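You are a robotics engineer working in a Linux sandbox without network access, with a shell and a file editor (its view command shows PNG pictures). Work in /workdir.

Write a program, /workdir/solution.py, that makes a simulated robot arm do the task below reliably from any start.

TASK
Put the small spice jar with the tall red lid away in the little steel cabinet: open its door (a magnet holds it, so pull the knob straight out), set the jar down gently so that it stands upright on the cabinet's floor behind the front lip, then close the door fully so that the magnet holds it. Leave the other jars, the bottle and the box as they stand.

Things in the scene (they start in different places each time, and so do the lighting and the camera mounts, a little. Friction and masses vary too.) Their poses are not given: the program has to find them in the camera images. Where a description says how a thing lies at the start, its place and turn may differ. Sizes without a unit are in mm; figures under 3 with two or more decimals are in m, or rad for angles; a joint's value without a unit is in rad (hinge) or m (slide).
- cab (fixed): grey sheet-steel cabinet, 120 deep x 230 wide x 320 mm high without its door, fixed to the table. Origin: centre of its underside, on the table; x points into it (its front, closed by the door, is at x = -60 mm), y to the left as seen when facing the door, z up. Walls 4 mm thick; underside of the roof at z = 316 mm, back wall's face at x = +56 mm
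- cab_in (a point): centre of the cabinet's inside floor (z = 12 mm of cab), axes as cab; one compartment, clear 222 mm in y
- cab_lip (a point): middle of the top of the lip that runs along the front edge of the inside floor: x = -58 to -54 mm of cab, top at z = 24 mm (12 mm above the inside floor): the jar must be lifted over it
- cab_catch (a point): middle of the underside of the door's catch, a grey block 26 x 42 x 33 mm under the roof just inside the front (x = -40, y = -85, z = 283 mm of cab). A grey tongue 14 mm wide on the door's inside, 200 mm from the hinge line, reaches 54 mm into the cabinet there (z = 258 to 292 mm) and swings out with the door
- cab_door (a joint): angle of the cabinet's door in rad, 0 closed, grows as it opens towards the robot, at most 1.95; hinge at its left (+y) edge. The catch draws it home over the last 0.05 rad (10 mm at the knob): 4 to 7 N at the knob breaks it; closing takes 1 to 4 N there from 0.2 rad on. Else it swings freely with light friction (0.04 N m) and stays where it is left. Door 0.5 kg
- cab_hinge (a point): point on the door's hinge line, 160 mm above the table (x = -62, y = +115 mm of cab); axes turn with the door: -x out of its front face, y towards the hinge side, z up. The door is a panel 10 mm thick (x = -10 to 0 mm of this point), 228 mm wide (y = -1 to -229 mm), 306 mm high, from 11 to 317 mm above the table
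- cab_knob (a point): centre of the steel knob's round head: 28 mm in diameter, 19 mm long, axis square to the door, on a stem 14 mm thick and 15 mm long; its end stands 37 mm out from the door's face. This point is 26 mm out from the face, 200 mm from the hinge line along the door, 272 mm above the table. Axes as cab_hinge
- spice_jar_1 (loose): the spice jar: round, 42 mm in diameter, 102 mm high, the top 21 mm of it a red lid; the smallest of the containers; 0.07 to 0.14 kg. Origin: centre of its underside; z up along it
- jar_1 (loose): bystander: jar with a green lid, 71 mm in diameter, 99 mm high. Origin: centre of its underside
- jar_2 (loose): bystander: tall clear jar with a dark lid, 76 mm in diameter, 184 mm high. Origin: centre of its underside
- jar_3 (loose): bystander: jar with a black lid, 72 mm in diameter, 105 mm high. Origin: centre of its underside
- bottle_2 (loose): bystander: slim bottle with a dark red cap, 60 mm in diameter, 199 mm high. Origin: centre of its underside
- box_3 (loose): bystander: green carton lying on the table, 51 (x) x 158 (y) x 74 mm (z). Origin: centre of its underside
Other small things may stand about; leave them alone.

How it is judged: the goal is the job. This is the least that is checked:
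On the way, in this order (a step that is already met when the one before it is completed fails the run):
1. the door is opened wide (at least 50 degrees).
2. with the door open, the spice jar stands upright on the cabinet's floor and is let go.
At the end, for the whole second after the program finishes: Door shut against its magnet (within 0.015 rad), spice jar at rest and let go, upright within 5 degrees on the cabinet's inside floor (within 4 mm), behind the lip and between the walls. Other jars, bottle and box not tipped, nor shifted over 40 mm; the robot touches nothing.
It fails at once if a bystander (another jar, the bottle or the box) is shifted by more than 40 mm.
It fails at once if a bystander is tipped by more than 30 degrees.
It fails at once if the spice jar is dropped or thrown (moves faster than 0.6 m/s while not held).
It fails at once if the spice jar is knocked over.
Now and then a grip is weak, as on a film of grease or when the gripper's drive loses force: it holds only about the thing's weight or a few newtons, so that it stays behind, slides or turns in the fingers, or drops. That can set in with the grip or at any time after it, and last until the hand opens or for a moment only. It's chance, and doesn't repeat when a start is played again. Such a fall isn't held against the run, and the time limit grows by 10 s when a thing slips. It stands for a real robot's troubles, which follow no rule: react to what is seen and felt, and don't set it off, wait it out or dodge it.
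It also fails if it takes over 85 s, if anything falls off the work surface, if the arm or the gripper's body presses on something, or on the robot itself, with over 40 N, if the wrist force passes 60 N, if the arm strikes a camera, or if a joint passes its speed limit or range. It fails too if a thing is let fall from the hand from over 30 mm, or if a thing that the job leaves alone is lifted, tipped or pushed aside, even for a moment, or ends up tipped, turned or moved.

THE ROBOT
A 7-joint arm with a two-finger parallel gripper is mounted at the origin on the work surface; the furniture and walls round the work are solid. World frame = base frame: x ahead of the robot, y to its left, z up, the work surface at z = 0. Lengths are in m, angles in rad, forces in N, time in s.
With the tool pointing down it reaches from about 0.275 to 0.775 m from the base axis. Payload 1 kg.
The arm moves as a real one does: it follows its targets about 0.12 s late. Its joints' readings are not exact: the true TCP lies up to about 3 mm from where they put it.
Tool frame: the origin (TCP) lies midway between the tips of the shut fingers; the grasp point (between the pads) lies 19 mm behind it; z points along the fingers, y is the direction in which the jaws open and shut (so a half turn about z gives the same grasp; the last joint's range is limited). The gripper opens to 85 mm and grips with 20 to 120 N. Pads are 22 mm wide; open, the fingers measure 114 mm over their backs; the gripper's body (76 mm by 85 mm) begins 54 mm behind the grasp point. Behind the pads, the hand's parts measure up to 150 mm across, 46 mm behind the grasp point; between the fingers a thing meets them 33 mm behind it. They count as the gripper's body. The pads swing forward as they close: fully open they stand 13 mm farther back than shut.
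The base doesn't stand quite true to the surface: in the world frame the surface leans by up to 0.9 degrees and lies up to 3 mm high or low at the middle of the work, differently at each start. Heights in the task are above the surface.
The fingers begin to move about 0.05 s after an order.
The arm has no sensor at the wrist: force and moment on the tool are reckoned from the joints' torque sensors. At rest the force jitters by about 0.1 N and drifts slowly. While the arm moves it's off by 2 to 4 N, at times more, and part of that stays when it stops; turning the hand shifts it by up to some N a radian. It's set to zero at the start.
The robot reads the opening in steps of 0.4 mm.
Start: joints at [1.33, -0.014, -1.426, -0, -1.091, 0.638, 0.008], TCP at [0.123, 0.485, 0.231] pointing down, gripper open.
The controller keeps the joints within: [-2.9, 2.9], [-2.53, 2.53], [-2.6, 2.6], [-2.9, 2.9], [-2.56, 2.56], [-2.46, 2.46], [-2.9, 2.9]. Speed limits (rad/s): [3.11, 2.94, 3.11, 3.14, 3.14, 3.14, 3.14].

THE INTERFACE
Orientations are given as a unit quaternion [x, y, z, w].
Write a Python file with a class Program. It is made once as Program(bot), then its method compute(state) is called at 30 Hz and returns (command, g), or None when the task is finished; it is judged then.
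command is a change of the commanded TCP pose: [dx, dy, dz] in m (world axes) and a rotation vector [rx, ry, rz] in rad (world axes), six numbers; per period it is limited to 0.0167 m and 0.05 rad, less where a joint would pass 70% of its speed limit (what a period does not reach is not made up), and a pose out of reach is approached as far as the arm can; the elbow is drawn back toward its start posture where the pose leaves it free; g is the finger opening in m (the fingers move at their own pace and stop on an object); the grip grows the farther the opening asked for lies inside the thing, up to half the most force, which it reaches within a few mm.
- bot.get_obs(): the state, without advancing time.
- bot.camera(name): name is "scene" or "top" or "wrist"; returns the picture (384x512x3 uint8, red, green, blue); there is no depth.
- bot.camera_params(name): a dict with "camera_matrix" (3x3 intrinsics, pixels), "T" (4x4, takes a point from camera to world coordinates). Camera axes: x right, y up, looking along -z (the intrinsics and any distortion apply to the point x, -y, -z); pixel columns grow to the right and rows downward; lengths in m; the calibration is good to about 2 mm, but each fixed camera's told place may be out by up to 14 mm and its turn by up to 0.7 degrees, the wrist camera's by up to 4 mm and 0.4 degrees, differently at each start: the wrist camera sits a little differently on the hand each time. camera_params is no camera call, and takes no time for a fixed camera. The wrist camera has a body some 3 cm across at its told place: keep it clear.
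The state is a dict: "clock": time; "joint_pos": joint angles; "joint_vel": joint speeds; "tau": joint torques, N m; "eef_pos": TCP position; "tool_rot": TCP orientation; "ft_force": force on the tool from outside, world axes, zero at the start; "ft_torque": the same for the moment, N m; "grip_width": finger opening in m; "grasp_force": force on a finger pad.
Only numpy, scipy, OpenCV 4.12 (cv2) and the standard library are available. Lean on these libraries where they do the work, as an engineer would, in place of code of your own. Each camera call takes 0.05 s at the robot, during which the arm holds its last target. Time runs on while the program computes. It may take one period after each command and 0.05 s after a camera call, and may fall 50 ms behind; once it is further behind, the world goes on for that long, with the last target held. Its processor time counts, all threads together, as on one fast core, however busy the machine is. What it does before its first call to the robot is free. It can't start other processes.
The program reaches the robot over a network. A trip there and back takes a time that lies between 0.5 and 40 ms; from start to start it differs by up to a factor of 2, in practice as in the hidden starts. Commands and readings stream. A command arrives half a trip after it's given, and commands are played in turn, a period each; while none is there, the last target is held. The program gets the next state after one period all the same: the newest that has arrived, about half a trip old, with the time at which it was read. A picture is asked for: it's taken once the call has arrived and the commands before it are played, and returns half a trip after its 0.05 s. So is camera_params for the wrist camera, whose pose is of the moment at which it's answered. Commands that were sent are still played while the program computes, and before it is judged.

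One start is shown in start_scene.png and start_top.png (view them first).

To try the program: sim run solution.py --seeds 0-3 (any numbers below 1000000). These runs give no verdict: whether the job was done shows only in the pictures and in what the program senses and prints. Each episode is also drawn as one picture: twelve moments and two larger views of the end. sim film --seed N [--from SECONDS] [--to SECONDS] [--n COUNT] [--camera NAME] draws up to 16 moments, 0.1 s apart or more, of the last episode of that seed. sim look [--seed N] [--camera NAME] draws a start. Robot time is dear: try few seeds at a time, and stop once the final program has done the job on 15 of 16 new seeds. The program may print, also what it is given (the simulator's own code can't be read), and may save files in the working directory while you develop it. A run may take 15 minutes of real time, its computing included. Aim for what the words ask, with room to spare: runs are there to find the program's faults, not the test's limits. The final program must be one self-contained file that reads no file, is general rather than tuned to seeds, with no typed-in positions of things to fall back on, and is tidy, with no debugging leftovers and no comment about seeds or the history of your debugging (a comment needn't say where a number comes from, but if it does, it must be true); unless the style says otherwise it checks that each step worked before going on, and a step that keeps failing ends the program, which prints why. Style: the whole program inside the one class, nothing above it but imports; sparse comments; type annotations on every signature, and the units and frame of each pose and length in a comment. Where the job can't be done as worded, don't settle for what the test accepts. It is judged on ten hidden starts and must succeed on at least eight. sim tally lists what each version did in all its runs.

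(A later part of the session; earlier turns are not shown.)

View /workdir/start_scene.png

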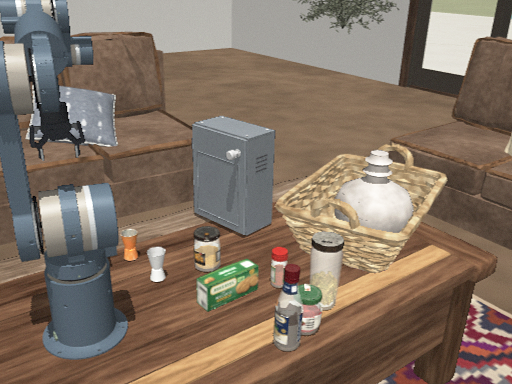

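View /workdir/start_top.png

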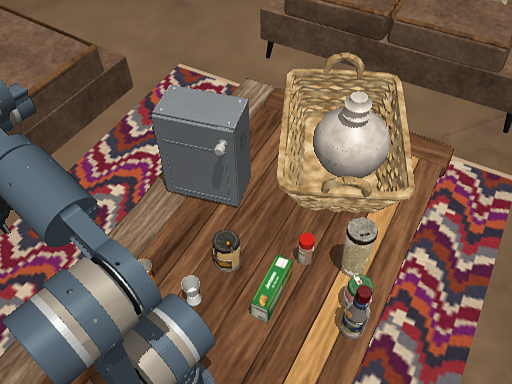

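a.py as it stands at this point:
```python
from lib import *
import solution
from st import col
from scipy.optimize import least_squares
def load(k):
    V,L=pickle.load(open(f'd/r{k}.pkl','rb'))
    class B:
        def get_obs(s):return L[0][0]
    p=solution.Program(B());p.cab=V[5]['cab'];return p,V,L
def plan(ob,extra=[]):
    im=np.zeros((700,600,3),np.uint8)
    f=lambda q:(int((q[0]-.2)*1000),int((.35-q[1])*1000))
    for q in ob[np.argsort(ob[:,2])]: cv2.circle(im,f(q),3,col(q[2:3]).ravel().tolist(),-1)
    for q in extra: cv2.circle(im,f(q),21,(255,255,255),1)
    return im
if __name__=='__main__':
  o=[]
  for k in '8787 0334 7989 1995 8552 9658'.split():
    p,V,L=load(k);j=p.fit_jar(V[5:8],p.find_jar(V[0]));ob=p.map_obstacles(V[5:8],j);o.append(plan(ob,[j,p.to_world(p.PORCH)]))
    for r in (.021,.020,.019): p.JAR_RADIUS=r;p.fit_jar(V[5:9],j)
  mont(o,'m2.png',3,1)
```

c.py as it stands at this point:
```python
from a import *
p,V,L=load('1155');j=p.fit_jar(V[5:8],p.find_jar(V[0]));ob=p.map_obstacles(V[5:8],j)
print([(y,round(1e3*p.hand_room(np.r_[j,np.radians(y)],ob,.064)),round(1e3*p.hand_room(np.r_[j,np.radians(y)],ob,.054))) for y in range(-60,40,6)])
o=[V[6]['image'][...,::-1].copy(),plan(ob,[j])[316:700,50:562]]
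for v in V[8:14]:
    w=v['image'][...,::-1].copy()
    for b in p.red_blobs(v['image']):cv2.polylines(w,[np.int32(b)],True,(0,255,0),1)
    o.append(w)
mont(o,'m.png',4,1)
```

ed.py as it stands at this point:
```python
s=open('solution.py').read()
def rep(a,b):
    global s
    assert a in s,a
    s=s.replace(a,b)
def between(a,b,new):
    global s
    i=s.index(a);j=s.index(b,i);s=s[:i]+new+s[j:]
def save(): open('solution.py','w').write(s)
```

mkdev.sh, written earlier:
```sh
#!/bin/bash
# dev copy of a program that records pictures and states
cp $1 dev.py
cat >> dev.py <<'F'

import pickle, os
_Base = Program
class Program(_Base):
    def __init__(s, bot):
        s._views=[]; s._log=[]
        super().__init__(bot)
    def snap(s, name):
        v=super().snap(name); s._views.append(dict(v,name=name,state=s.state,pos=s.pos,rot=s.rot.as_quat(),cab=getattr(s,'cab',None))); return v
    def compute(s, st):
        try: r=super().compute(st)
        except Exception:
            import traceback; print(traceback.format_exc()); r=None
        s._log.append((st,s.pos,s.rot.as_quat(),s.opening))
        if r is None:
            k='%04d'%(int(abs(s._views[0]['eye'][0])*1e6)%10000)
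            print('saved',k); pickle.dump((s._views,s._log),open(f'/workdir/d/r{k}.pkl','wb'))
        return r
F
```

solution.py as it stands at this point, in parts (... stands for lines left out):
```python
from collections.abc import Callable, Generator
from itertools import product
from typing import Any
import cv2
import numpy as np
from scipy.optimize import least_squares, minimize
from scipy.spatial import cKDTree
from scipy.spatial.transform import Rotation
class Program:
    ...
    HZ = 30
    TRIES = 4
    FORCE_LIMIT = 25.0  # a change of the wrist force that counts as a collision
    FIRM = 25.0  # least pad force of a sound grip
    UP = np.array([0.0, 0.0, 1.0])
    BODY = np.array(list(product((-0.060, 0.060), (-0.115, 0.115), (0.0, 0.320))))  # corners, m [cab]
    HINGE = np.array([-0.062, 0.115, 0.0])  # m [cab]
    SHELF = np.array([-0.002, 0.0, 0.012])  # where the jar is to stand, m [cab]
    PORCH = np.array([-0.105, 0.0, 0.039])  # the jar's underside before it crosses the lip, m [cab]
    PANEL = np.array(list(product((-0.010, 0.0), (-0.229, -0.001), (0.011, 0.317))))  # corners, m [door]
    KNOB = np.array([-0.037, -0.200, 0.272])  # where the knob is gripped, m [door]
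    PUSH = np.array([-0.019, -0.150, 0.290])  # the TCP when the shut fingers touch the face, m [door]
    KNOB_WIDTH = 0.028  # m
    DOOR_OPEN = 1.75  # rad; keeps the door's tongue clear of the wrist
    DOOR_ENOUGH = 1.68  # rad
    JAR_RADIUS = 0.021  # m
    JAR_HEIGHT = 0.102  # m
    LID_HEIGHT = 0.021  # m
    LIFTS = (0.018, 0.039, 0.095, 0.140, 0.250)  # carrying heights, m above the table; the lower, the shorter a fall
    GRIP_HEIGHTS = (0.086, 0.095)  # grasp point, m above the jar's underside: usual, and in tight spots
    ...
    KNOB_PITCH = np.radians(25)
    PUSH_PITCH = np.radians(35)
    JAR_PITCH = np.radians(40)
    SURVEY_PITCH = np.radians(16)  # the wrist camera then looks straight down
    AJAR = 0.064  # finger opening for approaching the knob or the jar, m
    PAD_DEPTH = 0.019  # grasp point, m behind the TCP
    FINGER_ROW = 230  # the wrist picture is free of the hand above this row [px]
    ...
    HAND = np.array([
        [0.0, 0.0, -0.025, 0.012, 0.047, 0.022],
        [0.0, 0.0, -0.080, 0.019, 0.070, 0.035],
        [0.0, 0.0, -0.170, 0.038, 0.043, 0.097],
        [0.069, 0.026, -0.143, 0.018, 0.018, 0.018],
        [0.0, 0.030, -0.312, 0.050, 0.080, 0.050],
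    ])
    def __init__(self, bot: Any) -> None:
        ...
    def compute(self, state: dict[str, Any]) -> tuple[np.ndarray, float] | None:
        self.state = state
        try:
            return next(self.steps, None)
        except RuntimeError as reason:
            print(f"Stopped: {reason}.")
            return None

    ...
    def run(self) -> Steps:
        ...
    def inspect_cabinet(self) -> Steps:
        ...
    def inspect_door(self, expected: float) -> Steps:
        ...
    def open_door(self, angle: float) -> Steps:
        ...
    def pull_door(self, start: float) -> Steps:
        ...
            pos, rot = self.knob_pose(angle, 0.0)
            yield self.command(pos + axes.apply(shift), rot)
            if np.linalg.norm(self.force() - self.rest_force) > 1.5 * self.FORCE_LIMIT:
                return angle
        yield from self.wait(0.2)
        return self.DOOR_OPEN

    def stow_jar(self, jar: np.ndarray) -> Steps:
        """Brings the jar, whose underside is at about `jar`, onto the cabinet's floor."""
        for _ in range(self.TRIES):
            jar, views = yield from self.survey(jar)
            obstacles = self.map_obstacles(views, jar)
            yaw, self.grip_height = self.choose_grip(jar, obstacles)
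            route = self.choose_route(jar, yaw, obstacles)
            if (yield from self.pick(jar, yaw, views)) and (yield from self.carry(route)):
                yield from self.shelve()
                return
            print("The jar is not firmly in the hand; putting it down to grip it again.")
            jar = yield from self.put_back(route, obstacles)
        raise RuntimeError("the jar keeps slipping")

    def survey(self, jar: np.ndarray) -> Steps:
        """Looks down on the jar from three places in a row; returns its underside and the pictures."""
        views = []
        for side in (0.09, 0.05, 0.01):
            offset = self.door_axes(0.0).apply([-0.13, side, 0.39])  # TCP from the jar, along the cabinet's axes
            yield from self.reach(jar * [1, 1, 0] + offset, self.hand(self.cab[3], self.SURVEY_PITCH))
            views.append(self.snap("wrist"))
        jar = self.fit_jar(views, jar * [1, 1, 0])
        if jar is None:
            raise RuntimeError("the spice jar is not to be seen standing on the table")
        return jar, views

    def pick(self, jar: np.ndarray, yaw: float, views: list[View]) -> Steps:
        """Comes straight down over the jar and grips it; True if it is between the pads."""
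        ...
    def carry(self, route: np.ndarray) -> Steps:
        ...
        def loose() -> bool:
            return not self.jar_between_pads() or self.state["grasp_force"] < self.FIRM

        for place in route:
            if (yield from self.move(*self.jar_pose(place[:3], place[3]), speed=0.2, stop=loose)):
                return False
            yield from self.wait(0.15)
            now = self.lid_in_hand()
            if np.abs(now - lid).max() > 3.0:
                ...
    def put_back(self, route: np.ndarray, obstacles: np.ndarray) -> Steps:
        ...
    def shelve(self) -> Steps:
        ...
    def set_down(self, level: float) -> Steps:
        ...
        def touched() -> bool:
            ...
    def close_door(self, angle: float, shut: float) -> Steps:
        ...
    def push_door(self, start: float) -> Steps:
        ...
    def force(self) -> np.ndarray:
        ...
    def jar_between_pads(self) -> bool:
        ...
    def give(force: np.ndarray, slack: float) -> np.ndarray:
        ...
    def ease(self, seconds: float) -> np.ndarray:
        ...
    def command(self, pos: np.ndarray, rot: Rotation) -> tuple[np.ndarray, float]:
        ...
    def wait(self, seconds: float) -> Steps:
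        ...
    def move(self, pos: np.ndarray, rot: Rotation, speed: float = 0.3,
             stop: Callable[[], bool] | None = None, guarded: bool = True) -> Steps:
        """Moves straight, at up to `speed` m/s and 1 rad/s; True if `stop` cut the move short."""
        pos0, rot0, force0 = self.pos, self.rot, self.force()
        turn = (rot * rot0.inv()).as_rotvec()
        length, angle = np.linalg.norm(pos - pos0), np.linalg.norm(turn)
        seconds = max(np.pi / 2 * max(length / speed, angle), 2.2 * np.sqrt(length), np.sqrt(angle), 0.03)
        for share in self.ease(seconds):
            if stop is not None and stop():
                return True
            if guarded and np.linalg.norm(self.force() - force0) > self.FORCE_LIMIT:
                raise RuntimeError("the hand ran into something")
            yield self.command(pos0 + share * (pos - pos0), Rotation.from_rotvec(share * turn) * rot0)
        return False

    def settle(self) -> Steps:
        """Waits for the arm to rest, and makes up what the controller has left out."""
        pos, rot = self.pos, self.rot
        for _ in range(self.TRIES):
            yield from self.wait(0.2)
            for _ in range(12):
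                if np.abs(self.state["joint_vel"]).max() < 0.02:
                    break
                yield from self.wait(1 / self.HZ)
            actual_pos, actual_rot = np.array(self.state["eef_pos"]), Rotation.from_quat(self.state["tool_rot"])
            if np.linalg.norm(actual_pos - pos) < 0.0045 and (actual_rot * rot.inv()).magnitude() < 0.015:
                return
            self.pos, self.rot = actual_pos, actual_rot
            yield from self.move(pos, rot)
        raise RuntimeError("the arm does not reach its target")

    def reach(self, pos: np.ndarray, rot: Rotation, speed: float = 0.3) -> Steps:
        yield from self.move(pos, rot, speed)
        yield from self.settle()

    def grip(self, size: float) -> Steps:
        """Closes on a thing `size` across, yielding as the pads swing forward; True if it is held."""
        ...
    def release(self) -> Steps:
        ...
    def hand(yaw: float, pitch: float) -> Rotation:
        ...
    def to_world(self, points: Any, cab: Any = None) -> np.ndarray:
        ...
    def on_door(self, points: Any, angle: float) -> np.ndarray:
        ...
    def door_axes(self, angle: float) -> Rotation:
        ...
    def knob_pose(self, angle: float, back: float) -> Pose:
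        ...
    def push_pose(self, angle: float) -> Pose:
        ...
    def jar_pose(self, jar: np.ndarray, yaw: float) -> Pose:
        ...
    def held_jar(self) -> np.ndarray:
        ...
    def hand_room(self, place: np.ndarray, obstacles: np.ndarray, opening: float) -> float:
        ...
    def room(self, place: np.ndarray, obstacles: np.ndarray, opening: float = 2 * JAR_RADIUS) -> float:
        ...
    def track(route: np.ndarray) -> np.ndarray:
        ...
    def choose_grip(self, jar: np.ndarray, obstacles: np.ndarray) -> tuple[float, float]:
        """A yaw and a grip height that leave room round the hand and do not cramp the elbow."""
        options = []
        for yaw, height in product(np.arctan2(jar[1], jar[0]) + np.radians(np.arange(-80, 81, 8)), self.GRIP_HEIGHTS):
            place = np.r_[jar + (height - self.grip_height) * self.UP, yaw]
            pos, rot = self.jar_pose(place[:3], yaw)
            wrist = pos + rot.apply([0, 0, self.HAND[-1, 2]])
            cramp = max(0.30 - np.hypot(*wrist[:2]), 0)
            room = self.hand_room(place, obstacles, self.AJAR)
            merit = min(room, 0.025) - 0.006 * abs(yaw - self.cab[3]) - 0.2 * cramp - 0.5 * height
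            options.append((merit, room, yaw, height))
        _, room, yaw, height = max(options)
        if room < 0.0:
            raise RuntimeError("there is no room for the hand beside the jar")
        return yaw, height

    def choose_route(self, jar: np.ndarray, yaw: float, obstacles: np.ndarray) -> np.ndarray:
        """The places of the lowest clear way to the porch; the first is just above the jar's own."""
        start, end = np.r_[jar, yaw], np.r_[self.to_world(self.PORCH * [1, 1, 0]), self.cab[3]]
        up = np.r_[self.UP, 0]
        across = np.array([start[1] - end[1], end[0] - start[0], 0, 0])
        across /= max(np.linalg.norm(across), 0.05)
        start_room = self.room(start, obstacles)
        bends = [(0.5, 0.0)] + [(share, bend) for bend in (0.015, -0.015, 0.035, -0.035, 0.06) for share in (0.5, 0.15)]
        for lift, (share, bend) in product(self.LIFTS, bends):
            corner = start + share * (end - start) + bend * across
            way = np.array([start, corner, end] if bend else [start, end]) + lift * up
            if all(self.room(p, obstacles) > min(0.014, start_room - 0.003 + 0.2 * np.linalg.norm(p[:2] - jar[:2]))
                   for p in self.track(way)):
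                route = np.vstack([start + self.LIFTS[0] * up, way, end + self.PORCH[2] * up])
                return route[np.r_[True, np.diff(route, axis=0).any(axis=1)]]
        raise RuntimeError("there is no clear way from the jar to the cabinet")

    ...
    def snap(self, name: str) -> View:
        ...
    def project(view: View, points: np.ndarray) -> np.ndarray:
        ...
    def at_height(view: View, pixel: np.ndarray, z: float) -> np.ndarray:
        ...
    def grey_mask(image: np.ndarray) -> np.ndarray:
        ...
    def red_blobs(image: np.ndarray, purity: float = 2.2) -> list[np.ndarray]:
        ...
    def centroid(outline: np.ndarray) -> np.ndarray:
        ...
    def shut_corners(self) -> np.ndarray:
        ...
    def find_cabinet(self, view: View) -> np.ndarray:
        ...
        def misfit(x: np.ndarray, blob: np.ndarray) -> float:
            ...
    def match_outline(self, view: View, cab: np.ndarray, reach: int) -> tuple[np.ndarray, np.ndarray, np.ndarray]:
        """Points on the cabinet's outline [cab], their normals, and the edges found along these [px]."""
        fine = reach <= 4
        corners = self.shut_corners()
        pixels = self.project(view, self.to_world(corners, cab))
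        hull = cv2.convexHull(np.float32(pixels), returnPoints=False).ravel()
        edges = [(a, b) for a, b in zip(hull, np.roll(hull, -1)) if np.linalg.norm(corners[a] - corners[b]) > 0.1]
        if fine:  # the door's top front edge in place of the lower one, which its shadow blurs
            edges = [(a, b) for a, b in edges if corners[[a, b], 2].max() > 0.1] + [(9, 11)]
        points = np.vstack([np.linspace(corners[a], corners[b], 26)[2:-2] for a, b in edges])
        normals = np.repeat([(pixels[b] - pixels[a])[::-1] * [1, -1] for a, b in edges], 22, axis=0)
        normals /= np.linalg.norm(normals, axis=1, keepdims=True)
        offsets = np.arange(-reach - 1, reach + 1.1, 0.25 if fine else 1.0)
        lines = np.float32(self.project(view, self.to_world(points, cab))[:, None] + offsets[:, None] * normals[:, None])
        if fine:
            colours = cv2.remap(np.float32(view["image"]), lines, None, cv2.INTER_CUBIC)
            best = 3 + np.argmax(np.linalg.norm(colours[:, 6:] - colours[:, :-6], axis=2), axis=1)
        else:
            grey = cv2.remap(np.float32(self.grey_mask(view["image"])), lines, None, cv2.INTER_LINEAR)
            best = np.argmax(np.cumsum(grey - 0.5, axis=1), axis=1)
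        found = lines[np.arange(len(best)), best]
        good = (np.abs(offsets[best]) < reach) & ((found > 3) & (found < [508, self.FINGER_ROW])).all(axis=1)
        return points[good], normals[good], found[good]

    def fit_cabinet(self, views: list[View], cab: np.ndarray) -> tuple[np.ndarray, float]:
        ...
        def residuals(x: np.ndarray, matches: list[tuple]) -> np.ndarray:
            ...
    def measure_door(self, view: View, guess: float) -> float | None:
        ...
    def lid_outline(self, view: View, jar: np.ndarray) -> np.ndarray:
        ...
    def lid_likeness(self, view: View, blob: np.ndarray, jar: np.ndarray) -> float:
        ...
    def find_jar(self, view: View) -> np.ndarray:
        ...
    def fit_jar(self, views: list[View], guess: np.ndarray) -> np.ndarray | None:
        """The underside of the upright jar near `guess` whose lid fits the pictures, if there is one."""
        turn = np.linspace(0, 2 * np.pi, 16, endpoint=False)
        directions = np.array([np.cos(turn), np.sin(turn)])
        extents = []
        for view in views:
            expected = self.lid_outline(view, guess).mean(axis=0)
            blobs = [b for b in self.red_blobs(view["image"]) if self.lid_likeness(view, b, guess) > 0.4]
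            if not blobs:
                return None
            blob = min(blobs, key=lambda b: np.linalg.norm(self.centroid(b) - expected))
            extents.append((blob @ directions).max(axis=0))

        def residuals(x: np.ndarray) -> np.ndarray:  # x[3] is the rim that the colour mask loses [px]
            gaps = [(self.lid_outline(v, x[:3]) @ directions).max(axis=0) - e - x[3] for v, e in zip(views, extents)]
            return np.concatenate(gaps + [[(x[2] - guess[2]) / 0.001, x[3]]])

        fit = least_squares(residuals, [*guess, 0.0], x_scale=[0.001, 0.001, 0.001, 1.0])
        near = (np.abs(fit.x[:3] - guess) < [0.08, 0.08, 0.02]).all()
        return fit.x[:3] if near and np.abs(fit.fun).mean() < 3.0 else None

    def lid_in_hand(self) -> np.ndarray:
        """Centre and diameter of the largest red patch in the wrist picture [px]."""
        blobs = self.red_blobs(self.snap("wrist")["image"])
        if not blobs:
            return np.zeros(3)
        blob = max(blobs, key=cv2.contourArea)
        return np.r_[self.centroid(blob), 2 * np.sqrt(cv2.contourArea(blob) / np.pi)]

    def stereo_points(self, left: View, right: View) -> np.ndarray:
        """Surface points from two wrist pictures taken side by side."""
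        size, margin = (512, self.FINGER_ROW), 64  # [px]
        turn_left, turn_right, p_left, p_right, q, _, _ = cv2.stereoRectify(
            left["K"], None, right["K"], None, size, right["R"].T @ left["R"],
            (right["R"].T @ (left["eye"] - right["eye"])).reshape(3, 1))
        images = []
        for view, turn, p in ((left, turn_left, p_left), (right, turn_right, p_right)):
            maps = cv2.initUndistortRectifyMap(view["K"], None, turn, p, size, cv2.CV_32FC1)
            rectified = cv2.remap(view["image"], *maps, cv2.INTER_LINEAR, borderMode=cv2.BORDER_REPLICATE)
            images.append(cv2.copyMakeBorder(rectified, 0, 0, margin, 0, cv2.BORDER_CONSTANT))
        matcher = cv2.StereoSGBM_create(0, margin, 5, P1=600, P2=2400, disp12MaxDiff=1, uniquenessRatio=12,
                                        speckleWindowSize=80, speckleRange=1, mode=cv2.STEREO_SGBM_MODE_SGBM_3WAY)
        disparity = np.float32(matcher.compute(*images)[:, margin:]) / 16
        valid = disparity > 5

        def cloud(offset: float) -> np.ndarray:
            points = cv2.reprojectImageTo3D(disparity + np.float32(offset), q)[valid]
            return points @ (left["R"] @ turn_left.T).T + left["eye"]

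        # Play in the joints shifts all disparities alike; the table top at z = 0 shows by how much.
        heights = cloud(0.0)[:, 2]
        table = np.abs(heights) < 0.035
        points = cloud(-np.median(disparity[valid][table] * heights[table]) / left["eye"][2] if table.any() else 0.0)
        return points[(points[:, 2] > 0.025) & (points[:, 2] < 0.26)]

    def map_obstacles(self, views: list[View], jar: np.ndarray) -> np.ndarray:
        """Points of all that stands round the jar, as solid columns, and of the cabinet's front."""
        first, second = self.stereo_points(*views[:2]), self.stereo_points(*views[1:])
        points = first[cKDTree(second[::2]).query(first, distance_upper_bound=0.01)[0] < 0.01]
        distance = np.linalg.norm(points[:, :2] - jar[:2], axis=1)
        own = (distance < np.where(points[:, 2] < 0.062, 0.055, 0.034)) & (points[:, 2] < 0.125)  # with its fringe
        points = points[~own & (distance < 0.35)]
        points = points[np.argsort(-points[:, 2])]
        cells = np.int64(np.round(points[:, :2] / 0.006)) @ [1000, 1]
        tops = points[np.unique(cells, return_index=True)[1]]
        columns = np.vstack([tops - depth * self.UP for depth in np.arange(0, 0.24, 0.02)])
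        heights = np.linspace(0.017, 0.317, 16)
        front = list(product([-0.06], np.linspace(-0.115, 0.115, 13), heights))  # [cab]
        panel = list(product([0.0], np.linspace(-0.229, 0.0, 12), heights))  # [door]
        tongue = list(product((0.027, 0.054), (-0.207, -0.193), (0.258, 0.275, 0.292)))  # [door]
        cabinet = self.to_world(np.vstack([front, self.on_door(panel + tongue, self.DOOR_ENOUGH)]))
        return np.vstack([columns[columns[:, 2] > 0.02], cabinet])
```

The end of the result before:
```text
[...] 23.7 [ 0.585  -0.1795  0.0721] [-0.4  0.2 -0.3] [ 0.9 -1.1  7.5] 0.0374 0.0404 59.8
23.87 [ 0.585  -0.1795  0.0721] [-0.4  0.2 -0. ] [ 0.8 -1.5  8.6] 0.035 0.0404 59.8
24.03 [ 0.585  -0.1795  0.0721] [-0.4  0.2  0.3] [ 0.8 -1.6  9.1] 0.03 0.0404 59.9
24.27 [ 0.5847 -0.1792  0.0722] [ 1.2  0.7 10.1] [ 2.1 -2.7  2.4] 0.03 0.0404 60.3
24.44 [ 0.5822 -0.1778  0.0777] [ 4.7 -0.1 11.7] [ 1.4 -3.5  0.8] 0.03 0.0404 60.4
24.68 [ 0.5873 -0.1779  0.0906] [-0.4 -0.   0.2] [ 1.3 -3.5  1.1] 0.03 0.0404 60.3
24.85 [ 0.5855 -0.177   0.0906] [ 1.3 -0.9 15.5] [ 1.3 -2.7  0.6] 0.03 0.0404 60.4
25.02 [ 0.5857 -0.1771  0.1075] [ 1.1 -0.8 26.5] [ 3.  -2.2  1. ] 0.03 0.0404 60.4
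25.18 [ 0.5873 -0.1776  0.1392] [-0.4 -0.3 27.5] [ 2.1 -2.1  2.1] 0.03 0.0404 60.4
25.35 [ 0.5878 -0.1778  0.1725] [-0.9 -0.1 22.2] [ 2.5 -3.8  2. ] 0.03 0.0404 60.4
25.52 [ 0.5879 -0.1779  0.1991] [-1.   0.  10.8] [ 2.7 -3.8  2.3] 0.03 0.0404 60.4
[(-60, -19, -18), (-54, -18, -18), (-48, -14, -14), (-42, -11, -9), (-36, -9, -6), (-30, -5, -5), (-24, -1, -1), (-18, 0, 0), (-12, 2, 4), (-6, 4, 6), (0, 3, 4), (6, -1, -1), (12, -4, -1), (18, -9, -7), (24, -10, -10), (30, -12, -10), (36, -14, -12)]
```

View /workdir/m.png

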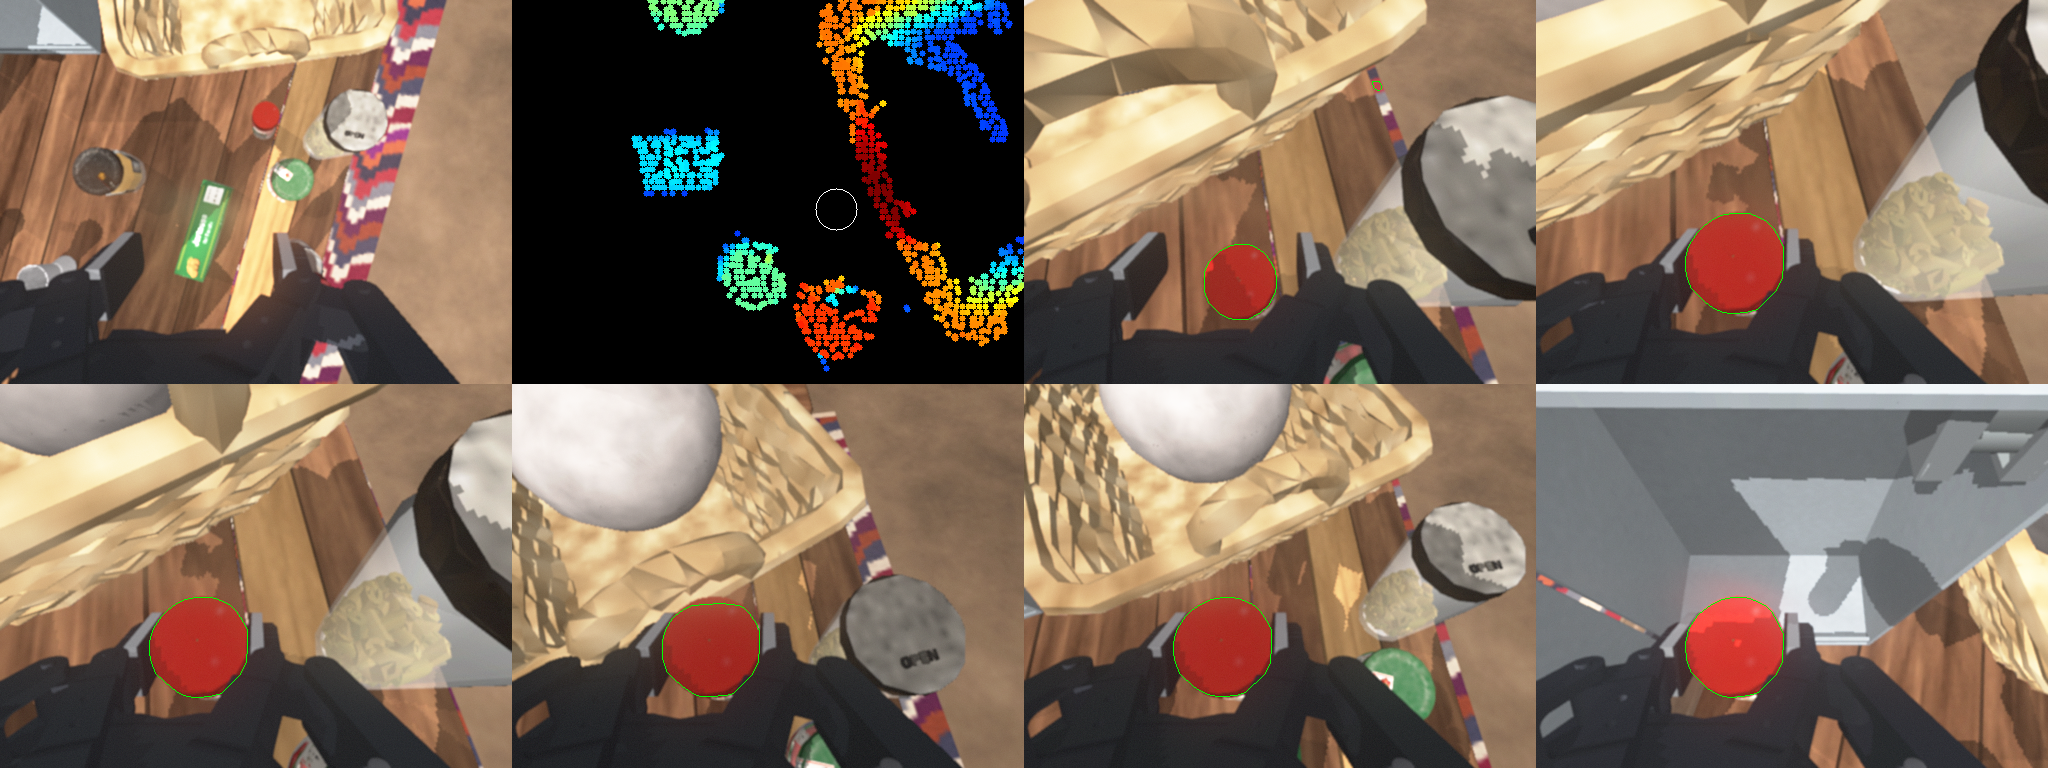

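```bash
cd /workdir; cat > c.py <<'E'
from a import *
import os
lim=np.array([3.11,2.94,3.11,3.14,3.14,3.14,3.14])
for k in '8914 8846 8552 9711 1094 8697 1155 0334 7989 1995 8787'.split():
    p,V,L=load(k);t=np.array([s[0]['clock'] for s in L]);v=np.abs([s[0]['joint_vel'] for s in L])/lim;n=v.max(1)
    C=[]
    for w in V:
        if w['state']['grasp_force']>30 and w['state']['grip_width']>.035:
            b=max(p.red_blobs(w['image']),key=cv2.contourArea);c,r=cv2.minEnclosingCircle(b);C.append([*c,2*r])
    print(k,[(round(float(t[i]),1),round(float(n[i]),2),int(v[i].argmax())) for i in range(len(t)) if n[i]>.45 and n[i]==n[max(i-15,0):i+15].max()],np.abs(np.array(C)-C[0]).max(1).round(1))
E
python3 c.py
```

```text
8914 [(16.2, 0.6, 6), (27.1, 0.58, 6)] [0.  0.1 0.7 1.5 0.9]
8846 [(16.8, 0.57, 6)] [0.  0.3 0.6 0.8 1.5]
8552 [(3.8, 0.52, 0), (16.4, 0.47, 6)] [0.  0.3 0.7 1. ]
9711 [(16.6, 0.67, 6)] [0.  0.  0.2 0.8 0.7]
1094 [(16.5, 0.48, 6), (26.8, 0.61, 6)] [0.  0.3 0.9 1.5 2.2]
8697 [] [0.  0.2 0.8 0.9 1.1 1.5]
1155 [(16.7, 0.61, 6)] [0.  0.1 1.  0.7 0.9 0.7]
0334 [(4.8, 0.47, 1), (16.2, 0.48, 6)] [0.  0.  0.3 0.  1.1]
7989 [] [0.  0.  1.8 0.9 0.7]
1995 [(4.9, 0.46, 1)] [0.  0.3 0.3 0.2 1.2]
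8787 [(16.4, 0.45, 6)] [0.  0.2 0.5 5.  2.7 2.5 2.9 2.8 2.7]
```

```bash
cd /workdir; python3 - <<'E'
from ed import *
rep("and 1 rad/s;","and 0.8 rad/s;")
rep("max(length / speed, angle)","max(length / speed, angle / 0.8)")
between("    def settle","    def reach",'''    def settle(self) -> Steps:
        """Waits for the arm to rest, and makes up any error larger than joint friction leaves."""
        pos, rot = self.pos, self.rot
        for _ in range(self.TRIES):
            yield from self.wait(0.2)
            for _ in range(12):
                if np.abs(self.state["joint_vel"]).max() < 0.02:
                    break
                yield from self.wait(1 / self.HZ)
            actual_pos, actual_rot = np.array(self.state["eef_pos"]), Rotation.from_quat(self.state["tool_rot"])
            if np.linalg.norm(actual_pos - pos) < 0.009 and (actual_rot * rot.inv()).magnitude() < 0.03:
                return
            self.pos, self.rot = actual_pos, actual_rot
            yield from self.move(pos, rot, speed=0.02)
        raise RuntimeError("the arm does not reach its target")

''')
between("    def lid_in_hand","    def stereo_points",'''    def lid_in_hand(self) -> np.ndarray:
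        """Centre and diameter [px] of the lid in the wrist picture: by area, and by enclosing circle."""
        blobs = self.red_blobs(self.snap("wrist")["image"])
        if not blobs:
            return np.zeros((2, 3))
        blob = max(blobs, key=cv2.contourArea)
        centre, radius = cv2.minEnclosingCircle(blob)
        return np.array([[*self.centroid(blob), 2 * np.sqrt(cv2.contourArea(blob) / np.pi)], [*centre, 2 * radius]])

''')
rep("""            now = self.lid_in_hand()
            if np.abs(now - lid).max() > 3.0:""","""            if np.abs(self.lid_in_hand() - lid).max(axis=1).min() > 3.0:  # glare upsets only one of the two measures""")
between("""        bends = [(0.5""","                   for p in self.track(way)",'''        backward = -np.array([np.cos(yaw), np.sin(yaw), 0, 0])
        ways = [[start, end]]
        ways += [[start, start + share * (end - start) + bend * across, end]
                 for bend in (0.015, -0.015, 0.035, -0.035, 0.06) for share in (0.5, 0.15)]
        ways += [[start, start + step * backward, end] for step in (0.06, 0.1)]
        for lift, way in product(self.LIFTS, ways):
            way = np.array(way) + lift * up
            if all(self.room(p, obstacles) > min(0.014, start_room - 0.003 + 0.12 * np.linalg.norm(p[:2] - jar[:2]))
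''')
rep("        if room < 0.0:\n","        if room < -0.003:  # the stereo points stand about this far out from the true surfaces\n")
rep("""        lines = np.float32(self.project(view, self.to_world(points, cab))[:, None] + offsets[:, None] * normals[:, None])
""","""        expected = self.project(view, self.to_world(points, cab))
        lines = np.float32(expected[:, None] + offsets[:, None] * normals[:, None])
""")
save()
E
cat > c.py <<'E'
from a import *
import time
o=[]
for k in '1155 8914 9711 1094 8552 8787 0334 7989 1995 3574 8846'.split():
    p,V,L=load(k);t=time.time();j=p.fit_jar(V[5:8],p.find_jar(V[0]));ob=p.map_obstacles(V[5:8],j);y,p.grip_height=p.choose_grip(j,ob);r=p.choose_route(j,y,ob)
    print(k,len(r),r[:,2].round(3),round(time.time()-t,2),[round(1e3*p.room(q,ob)) for q in p.track(r)])
E
python3 c.py; awk 'length>120' solution.py; sim run solution.py --seeds 104,106
```

```text
1155 5 [0.018 0.095 0.095 0.098 0.042] 0.41 [7, 8, 8, 9, 9, 24, 30, 26, 26, 31, 50, 50, 50, 50, 43, 36, 33, 29, 26, 30, 46, 50, 49, 50, 39, 29, 18, 18, 18, 18]
8914 4 [0.018 0.095 0.095 0.039] 0.28 [24, 24, 24, 32, 39, 25, 20, 16, 16, 27, 26, 33, 48, 42, 36, 30, 22, 22, 22, 22]
9711 4 [0.018 0.039 0.038 0.035] 0.23 [37, 43, 49, 40, 36, 20, 19, 22, 22, 29, 37, 47, 50, 50, 36, 22]
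1094 4 [0.018 0.095 0.1   0.044] 0.2 [23, 23, 25, 27, 31, 32, 27, 29, 38, 48, 50, 50, 49, 40, 29, 18, 18, 18, 18]
8552 3 [0.018 0.011 0.032] 0.16 [22, 19, 22, 21, 19, 16, 15, 23, 24, 22, 22]
8787 3 [0.018 0.018 0.039] 0.17 [13, 15, 18, 20, 20, 19, 18, 16, 15, 26, 23, 21, 21]
0334 4 [0.018 0.02  0.022 0.043] 0.23 [21, 22, 21, 21, 22, 23, 30, 40, 50, 50, 49, 50, 50, 50, 50, 39, 24, 24]
7989 4 [0.018 0.019 0.022 0.043] 0.2 [13, 22, 29, 14, 20, 31, 28, 30, 32, 41, 45, 41, 32, 19, 19]
1995 3 [0.018 0.017 0.038] 0.17 [10, 13, 15, 26, 28, 31, 37, 37, 31, 24, 24]
3574 4 [0.018 0.017 0.016 0.037] 0.2 [26, 24, 22, 16, 23, 17, 16, 24, 21, 26, 25, 24, 26, 31, 36, 41, 46, 41, 36, 34, 24, 24]
8846 3 [0.018 0.021 0.042] 0.17 [46, 50, 42, 34, 25, 19, 16, 21, 27, 34, 49, 50, 50, 42, 33, 23, 23]
seed 104: ran (48.57 s, 0.14 s of it while the program computed)
  peaks (forces smoothed over 0.04 s; joint_speed as a share of its limit): {'wrist_N': 22.4, 'joint_speed': 0.41}
  printed:
    Done: the jar stands in the cabinet and the door is shut.
seed 106: ran (52.12 s, 0.28 s of it while the program computed)
  peaks (forces smoothed over 0.04 s; joint_speed as a share of its limit): {'wrist_N': 22.44, 'joint_speed': 0.51}
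  printed:
    Done: the jar stands in the cabinet and the door is shut.
seed 104 drawn, picture: /workdir/pics/film_43_104.png
seed 106 drawn, picture: /workdir/pics/film_43_106.png
2 run
```

```bash
cd /workdir; md5sum solution.py; sim run solution.py --seeds 200-207 | tee r1.txt | grep -v -e drawn -e printed:
```

```text
8be0fa28cd6514bd2bc504b78d940d9e  solution.py
seed 200: ran (49.43 s, 0.19 s of it while the program computed)
  peaks (forces smoothed over 0.04 s; joint_speed as a share of its limit): {'wrist_N': 21.23, 'joint_speed': 0.51}
    Done: the jar stands in the cabinet and the door is shut.
seed 201: ran (47.28 s, 0.14 s of it while the program computed)
  peaks (forces smoothed over 0.04 s; joint_speed as a share of its limit): {'wrist_N': 22.3, 'joint_speed': 0.44}
    Done: the jar stands in the cabinet and the door is shut.
seed 202: ran (47.98 s, 0.19 s of it while the program computed)
  peaks (forces smoothed over 0.04 s; joint_speed as a share of its limit): {'wrist_N': 24.29, 'joint_speed': 0.46}
    Done: the jar stands in the cabinet and the door is shut.
seed 203: ran (59.7 s, 0.26 s of it while the program computed)
  peaks (forces smoothed over 0.04 s; joint_speed as a share of its limit): {'wrist_N': 17.55, 'joint_speed': 0.42}
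    The jar is not firmly in the hand; putting it down to grip it again.
    Done: the jar stands in the cabinet and the door is shut.
seed 204: ran (47.36 s, 0.12 s of it while the program computed)
  peaks (forces smoothed over 0.04 s; joint_speed as a share of its limit): {'wrist_N': 21.65, 'joint_speed': 0.4}
    Done: the jar stands in the cabinet and the door is shut.
seed 205: ran (21.75 s, 0.12 s of it while the program computed)
  peaks (forces smoothed over 0.04 s; joint_speed as a share of its limit): {'wrist_N': 20.86, 'joint_speed': 0.42}
    Stopped: there is no room for the hand beside the jar.
seed 206: ran (48.75 s, 0.13 s of it while the program computed)
  peaks (forces smoothed over 0.04 s; joint_speed as a share of its limit): {'wrist_N': 19.78, 'joint_speed': 0.67}
    Done: the jar stands in the cabinet and the door is shut.
seed 207: ran (47.55 s, 0.12 s of it while the program computed)
  peaks (forces smoothed over 0.04 s; joint_speed as a share of its limit): {'wrist_N': 24.66, 'joint_speed': 0.43}
    Done: the jar stands in the cabinet and the door is shut.
8 run
```

```bash
cd /workdir; ./mkdev.sh solution.py; sim run dev.py --seeds 205 | grep -e saved -e Stop | tee o.txt; cat > c.py <<'E'
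from a import *
import sys
p,V,L=load(sys.argv[1]);j=p.fit_jar(V[5:8],p.find_jar(V[0]));ob=p.map_obstacles(V[5:8],j);print(j,np.degrees(p.cab[3]))
for y in range(-100,80,8):
    pos,rot=p.jar_pose(j,np.radians(y));b=np.abs(rot.inv().apply(ob-pos)[:,None]-p.HAND[:,:3])-p.HAND[:,3:];g=np.linalg.norm(np.maximum(b,0),axis=2)+np.minimum(b.max(2),0)
    print(y,(g.min(0)*1e3).round(),ob[g.min(1).argmin()].round(3))
mont([V[6]['image'][...,::-1].copy(),plan(ob,[j])[316:700,50:562]],'m.png',2,2)
E
python3 c.py $(awk '/saved/{print $2}' o.txt)
```

View /workdir/m.png

```text
    Stopped: there is no room for the hand beside the jar.
    saved 7017
[ 0.5384 -0.0521  0.0001] 14.98286714141598
-100 [ -7. -18. -33.  48. -29.] [0.56  0.014 0.166]
-92 [ -6. -19. -24.  51. -19.] [0.559 0.005 0.165]
-84 [ -6. -18. -17.  54.   5.] [ 0.581 -0.014  0.127]
-76 [ -6. -18. -10.  57.  40.] [ 0.571 -0.009  0.127]
-68 [ -6. -19.  -4.  60.  66.] [ 0.567 -0.004  0.128]
-60 [ -6. -17.   0.  64.  89.] [0.56  0.001 0.125]
-52 [ -7. -18.   4.  67. 110.] [0.559 0.005 0.125]
-44 [ -8. -13.   7.  69. 122.] [0.559 0.005 0.125]
-36 [ -9.  -6.  10.  71. 123.] [ 0.536 -0.04   0.091]
-28 [ -9.  -1.  12.  72. 123.] [ 0.536 -0.04   0.091]
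-20 [-11.   3.  15.  73. 127.] [ 0.536 -0.04   0.091]
-12 [-12.   4.  16.  70. 136.] [ 0.536 -0.04   0.091]
-4 [-12.   5.  17.  65. 149.] [ 0.538 -0.04   0.088]
4 [-10.   6.  18.  59. 166.] [ 0.538 -0.04   0.088]
12 [ -9.   7.  19.  53. 150.] [ 0.538 -0.04   0.088]
20 [ -8.   8.  21.  48. 130.] [ 0.538 -0.04   0.088]
28 [ -7.   9.  22.  43. 108.] [ 0.538 -0.04   0.088]
36 [-5. 10. 23. 39. 82.] [ 0.538 -0.04   0.088]
44 [-4.  6. 24. 36. 58.] [ 0.538 -0.04   0.088]
52 [-4.  0. 24. 33. 45.] [ 0.538 -0.04   0.088]
60 [-3. -4. 20. 30. 47.] [ 0.589 -0.098  0.116]
68 [-3. -6. 16. 27. 52.] [ 0.589 -0.098  0.116]
76 [ -2. -10.  13.  23.  50.] [ 0.589 -0.098  0.116]
```

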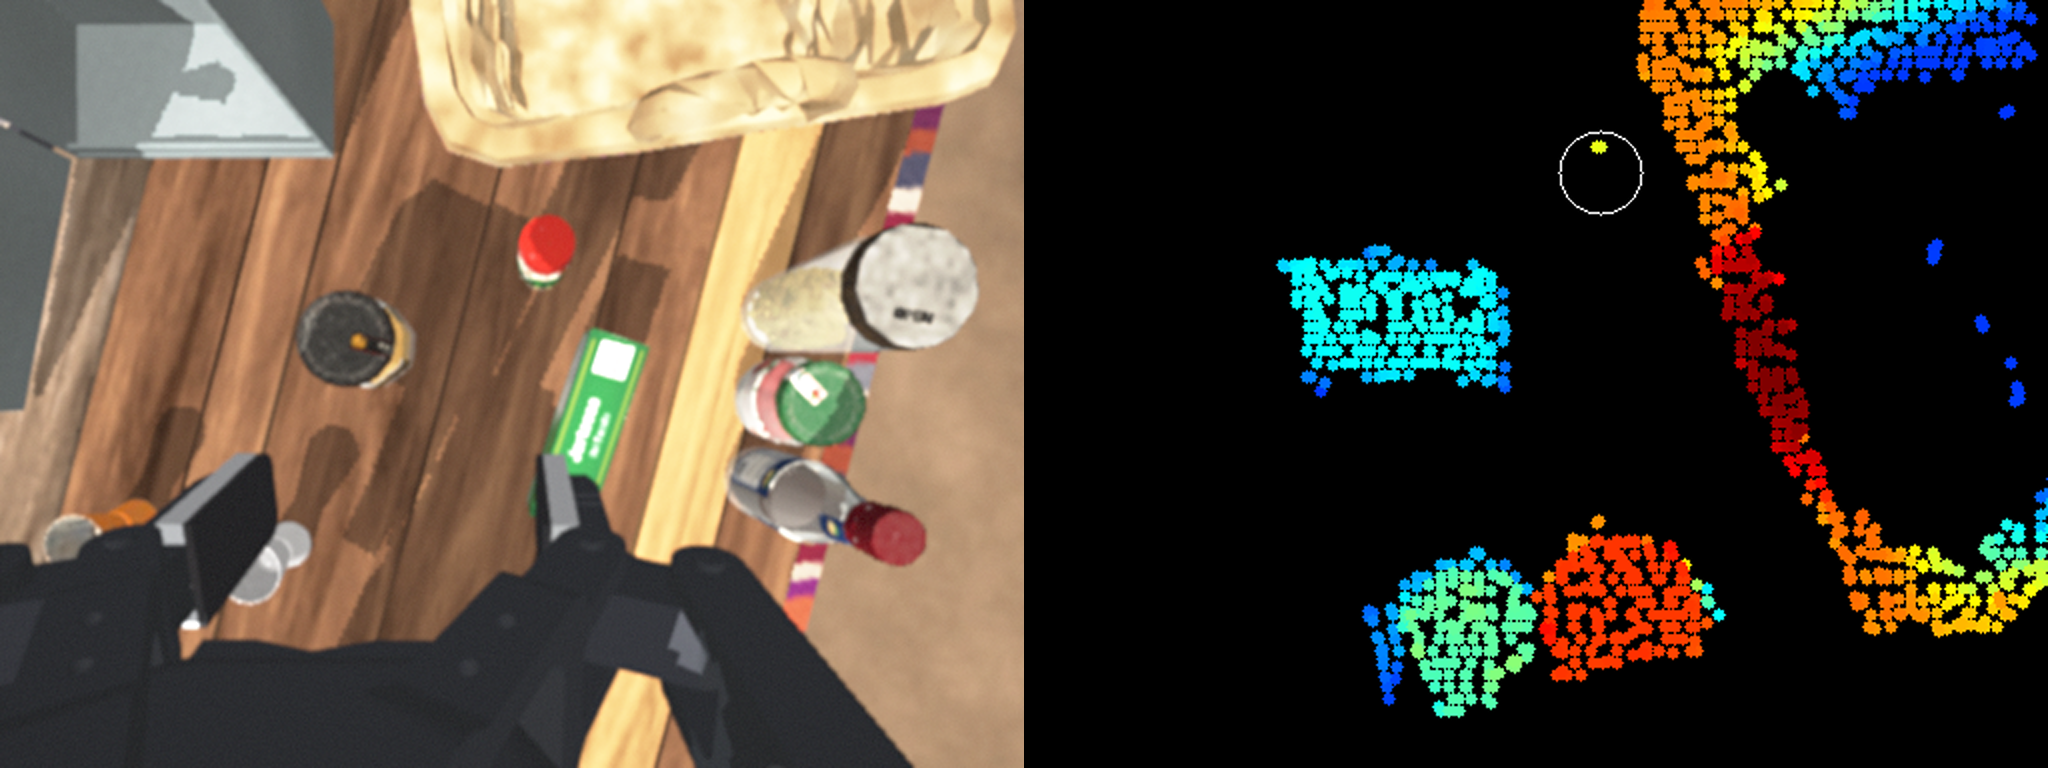

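```bash
cd /workdir; python3 - <<'E'
from ed import *
between("    def stow_jar","    def survey",'''    def stow_jar(self, jar: np.ndarray) -> Steps:
        """Brings the jar, whose underside is at about `jar`, onto the cabinet's floor."""
        for _ in range(self.TRIES):
            views = yield from self.survey(jar)
            found = self.fit_jar(views, jar * [1, 1, 0])
            if found is None:
                print("The spice jar is not to be seen standing on the table.")
                continue
            jar = found
            obstacles = self.map_obstacles(views, jar)
            yaw, self.grip_height = self.choose_grip(jar, obstacles)
            route = self.choose_route(jar, yaw, obstacles)
            if route is None:
                print("There is no clear way for the hand to take the jar to the cabinet.")
            elif (yield from self.pick(jar, yaw, views)) and (yield from self.carry(route)):
                yield from self.shelve()
                return
            else:
                print("The jar is not firmly in the hand; putting it down to grip it again.")
                jar = yield from self.put_back(route, obstacles)
        raise RuntimeError(f"the jar could not be fetched in {self.TRIES} tries")

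''')
rep("returns its underside and the pictures.","returns the pictures.")
rep("""        jar = self.fit_jar(views, jar * [1, 1, 0])
        if jar is None:
            raise RuntimeError("the spice jar is not to be seen standing on the table")
        return jar, views
""","""        return views
""")
between("            options.append((merit","    def choose_route",'''            options.append((merit, yaw, height))
        return max(options)[1:]

''')
rep("obstacles: np.ndarray) -> np.ndarray:\n        \"\"\"The places of the lowest clear way to the porch;","obstacles: np.ndarray) -> np.ndarray | None:\n        \"\"\"The places of the lowest clear way to the porch, if any;")
rep("""        up = np.r_[self.UP, 0]
""","""        if self.hand_room(start, obstacles, self.AJAR) < -0.003:  # stereo points stand a little out from surfaces
            return None
        up = np.r_[self.UP, 0]
""")
rep("""        raise RuntimeError("there is no clear way from the jar to the cabinet")""","        return None")
between("        points = first[","        points = points[~own",'''        points = first[cKDTree(second[::2]).query(first, k=[6], distance_upper_bound=0.011)[0][:, 0] < 0.011]
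        distance = np.linalg.norm(points[:, :2] - jar[:2], axis=1)
        own = distance < np.interp(points[:, 2], (0.060, 0.065, 0.12, 0.15), (0.055, 0.036, 0.036, 0.026))  # and fringe
''')
rep('"""Points of all that stands round the jar, as solid columns, and of the cabinet\'s front."""','"""Solid columns under all that both stereo pairs see round the jar, plus the cabinet\'s front and door."""')
save()
E
cat > c.py <<'E'
from a import *
import time
o=[]
for k in '7017 1155 8914 9711 1094 8552 8787 0334 7989 1995 3574 8846'.split():
    p,V,L=load(k);t=time.time();j=p.fit_jar(V[5:8],p.find_jar(V[0]));ob=p.map_obstacles(V[5:8],j);y,p.grip_height=p.choose_grip(j,ob);r=p.choose_route(j,y,ob)
    print(k,round(np.degrees(y)),round(p.hand_room(np.r_[j,y],ob,.064),4),r[:,2].round(3),round(time.time()-t,2));o.append(plan(ob,p.track(r)))
mont(o,'m.png',4,.7)
E
python3 c.py; awk 'length>120' solution.py; ./mkdev.sh solution.py; sim run dev.py --seeds 205,206 | grep -v drawn
```

View /workdir/m.png

```text
7017 18 0.0169 [0.018 0.039 0.04  0.042] 0.32
1155 -9 0.004 [0.018 0.095 0.095 0.098 0.042] 0.46
8914 74 0.0209 [0.018 0.095 0.095 0.039] 0.27
9711 19 0.0228 [0.018 0.039 0.038 0.035] 0.24
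1094 66 0.0167 [0.018 0.039 0.042 0.044] 0.24
8552 7 0.0106 [0.018 0.011 0.032] 0.18
8787 7 0.0171 [0.018 0.018 0.039] 0.18
0334 21 0.0207 [0.018 0.02  0.022 0.043] 0.25
7989 19 0.0108 [0.018 0.019 0.022 0.043] 0.21
1995 -20 0.011 [0.018 0.017 0.038] 0.17
3574 -76 0.0216 [0.018 0.017 0.016 0.037] 0.21
8846 15 0.0308 [0.018 0.021 0.042] 0.19
seed 205: ran (48.8 s, 0.23 s of it while the program computed)
  peaks (forces smoothed over 0.04 s; joint_speed as a share of its limit): {'wrist_N': 20.86, 'joint_speed': 0.42}
  printed:
    Done: the jar stands in the cabinet and the door is shut.
    saved 7017
seed 206: ran (48.13 s, 0.18 s of it while the program computed)
  peaks (forces smoothed over 0.04 s; joint_speed as a share of its limit): {'wrist_N': 19.94, 'joint_speed': 0.43}
  printed:
    Done: the jar stands in the cabinet and the door is shut.
    saved 8431
2 run
```

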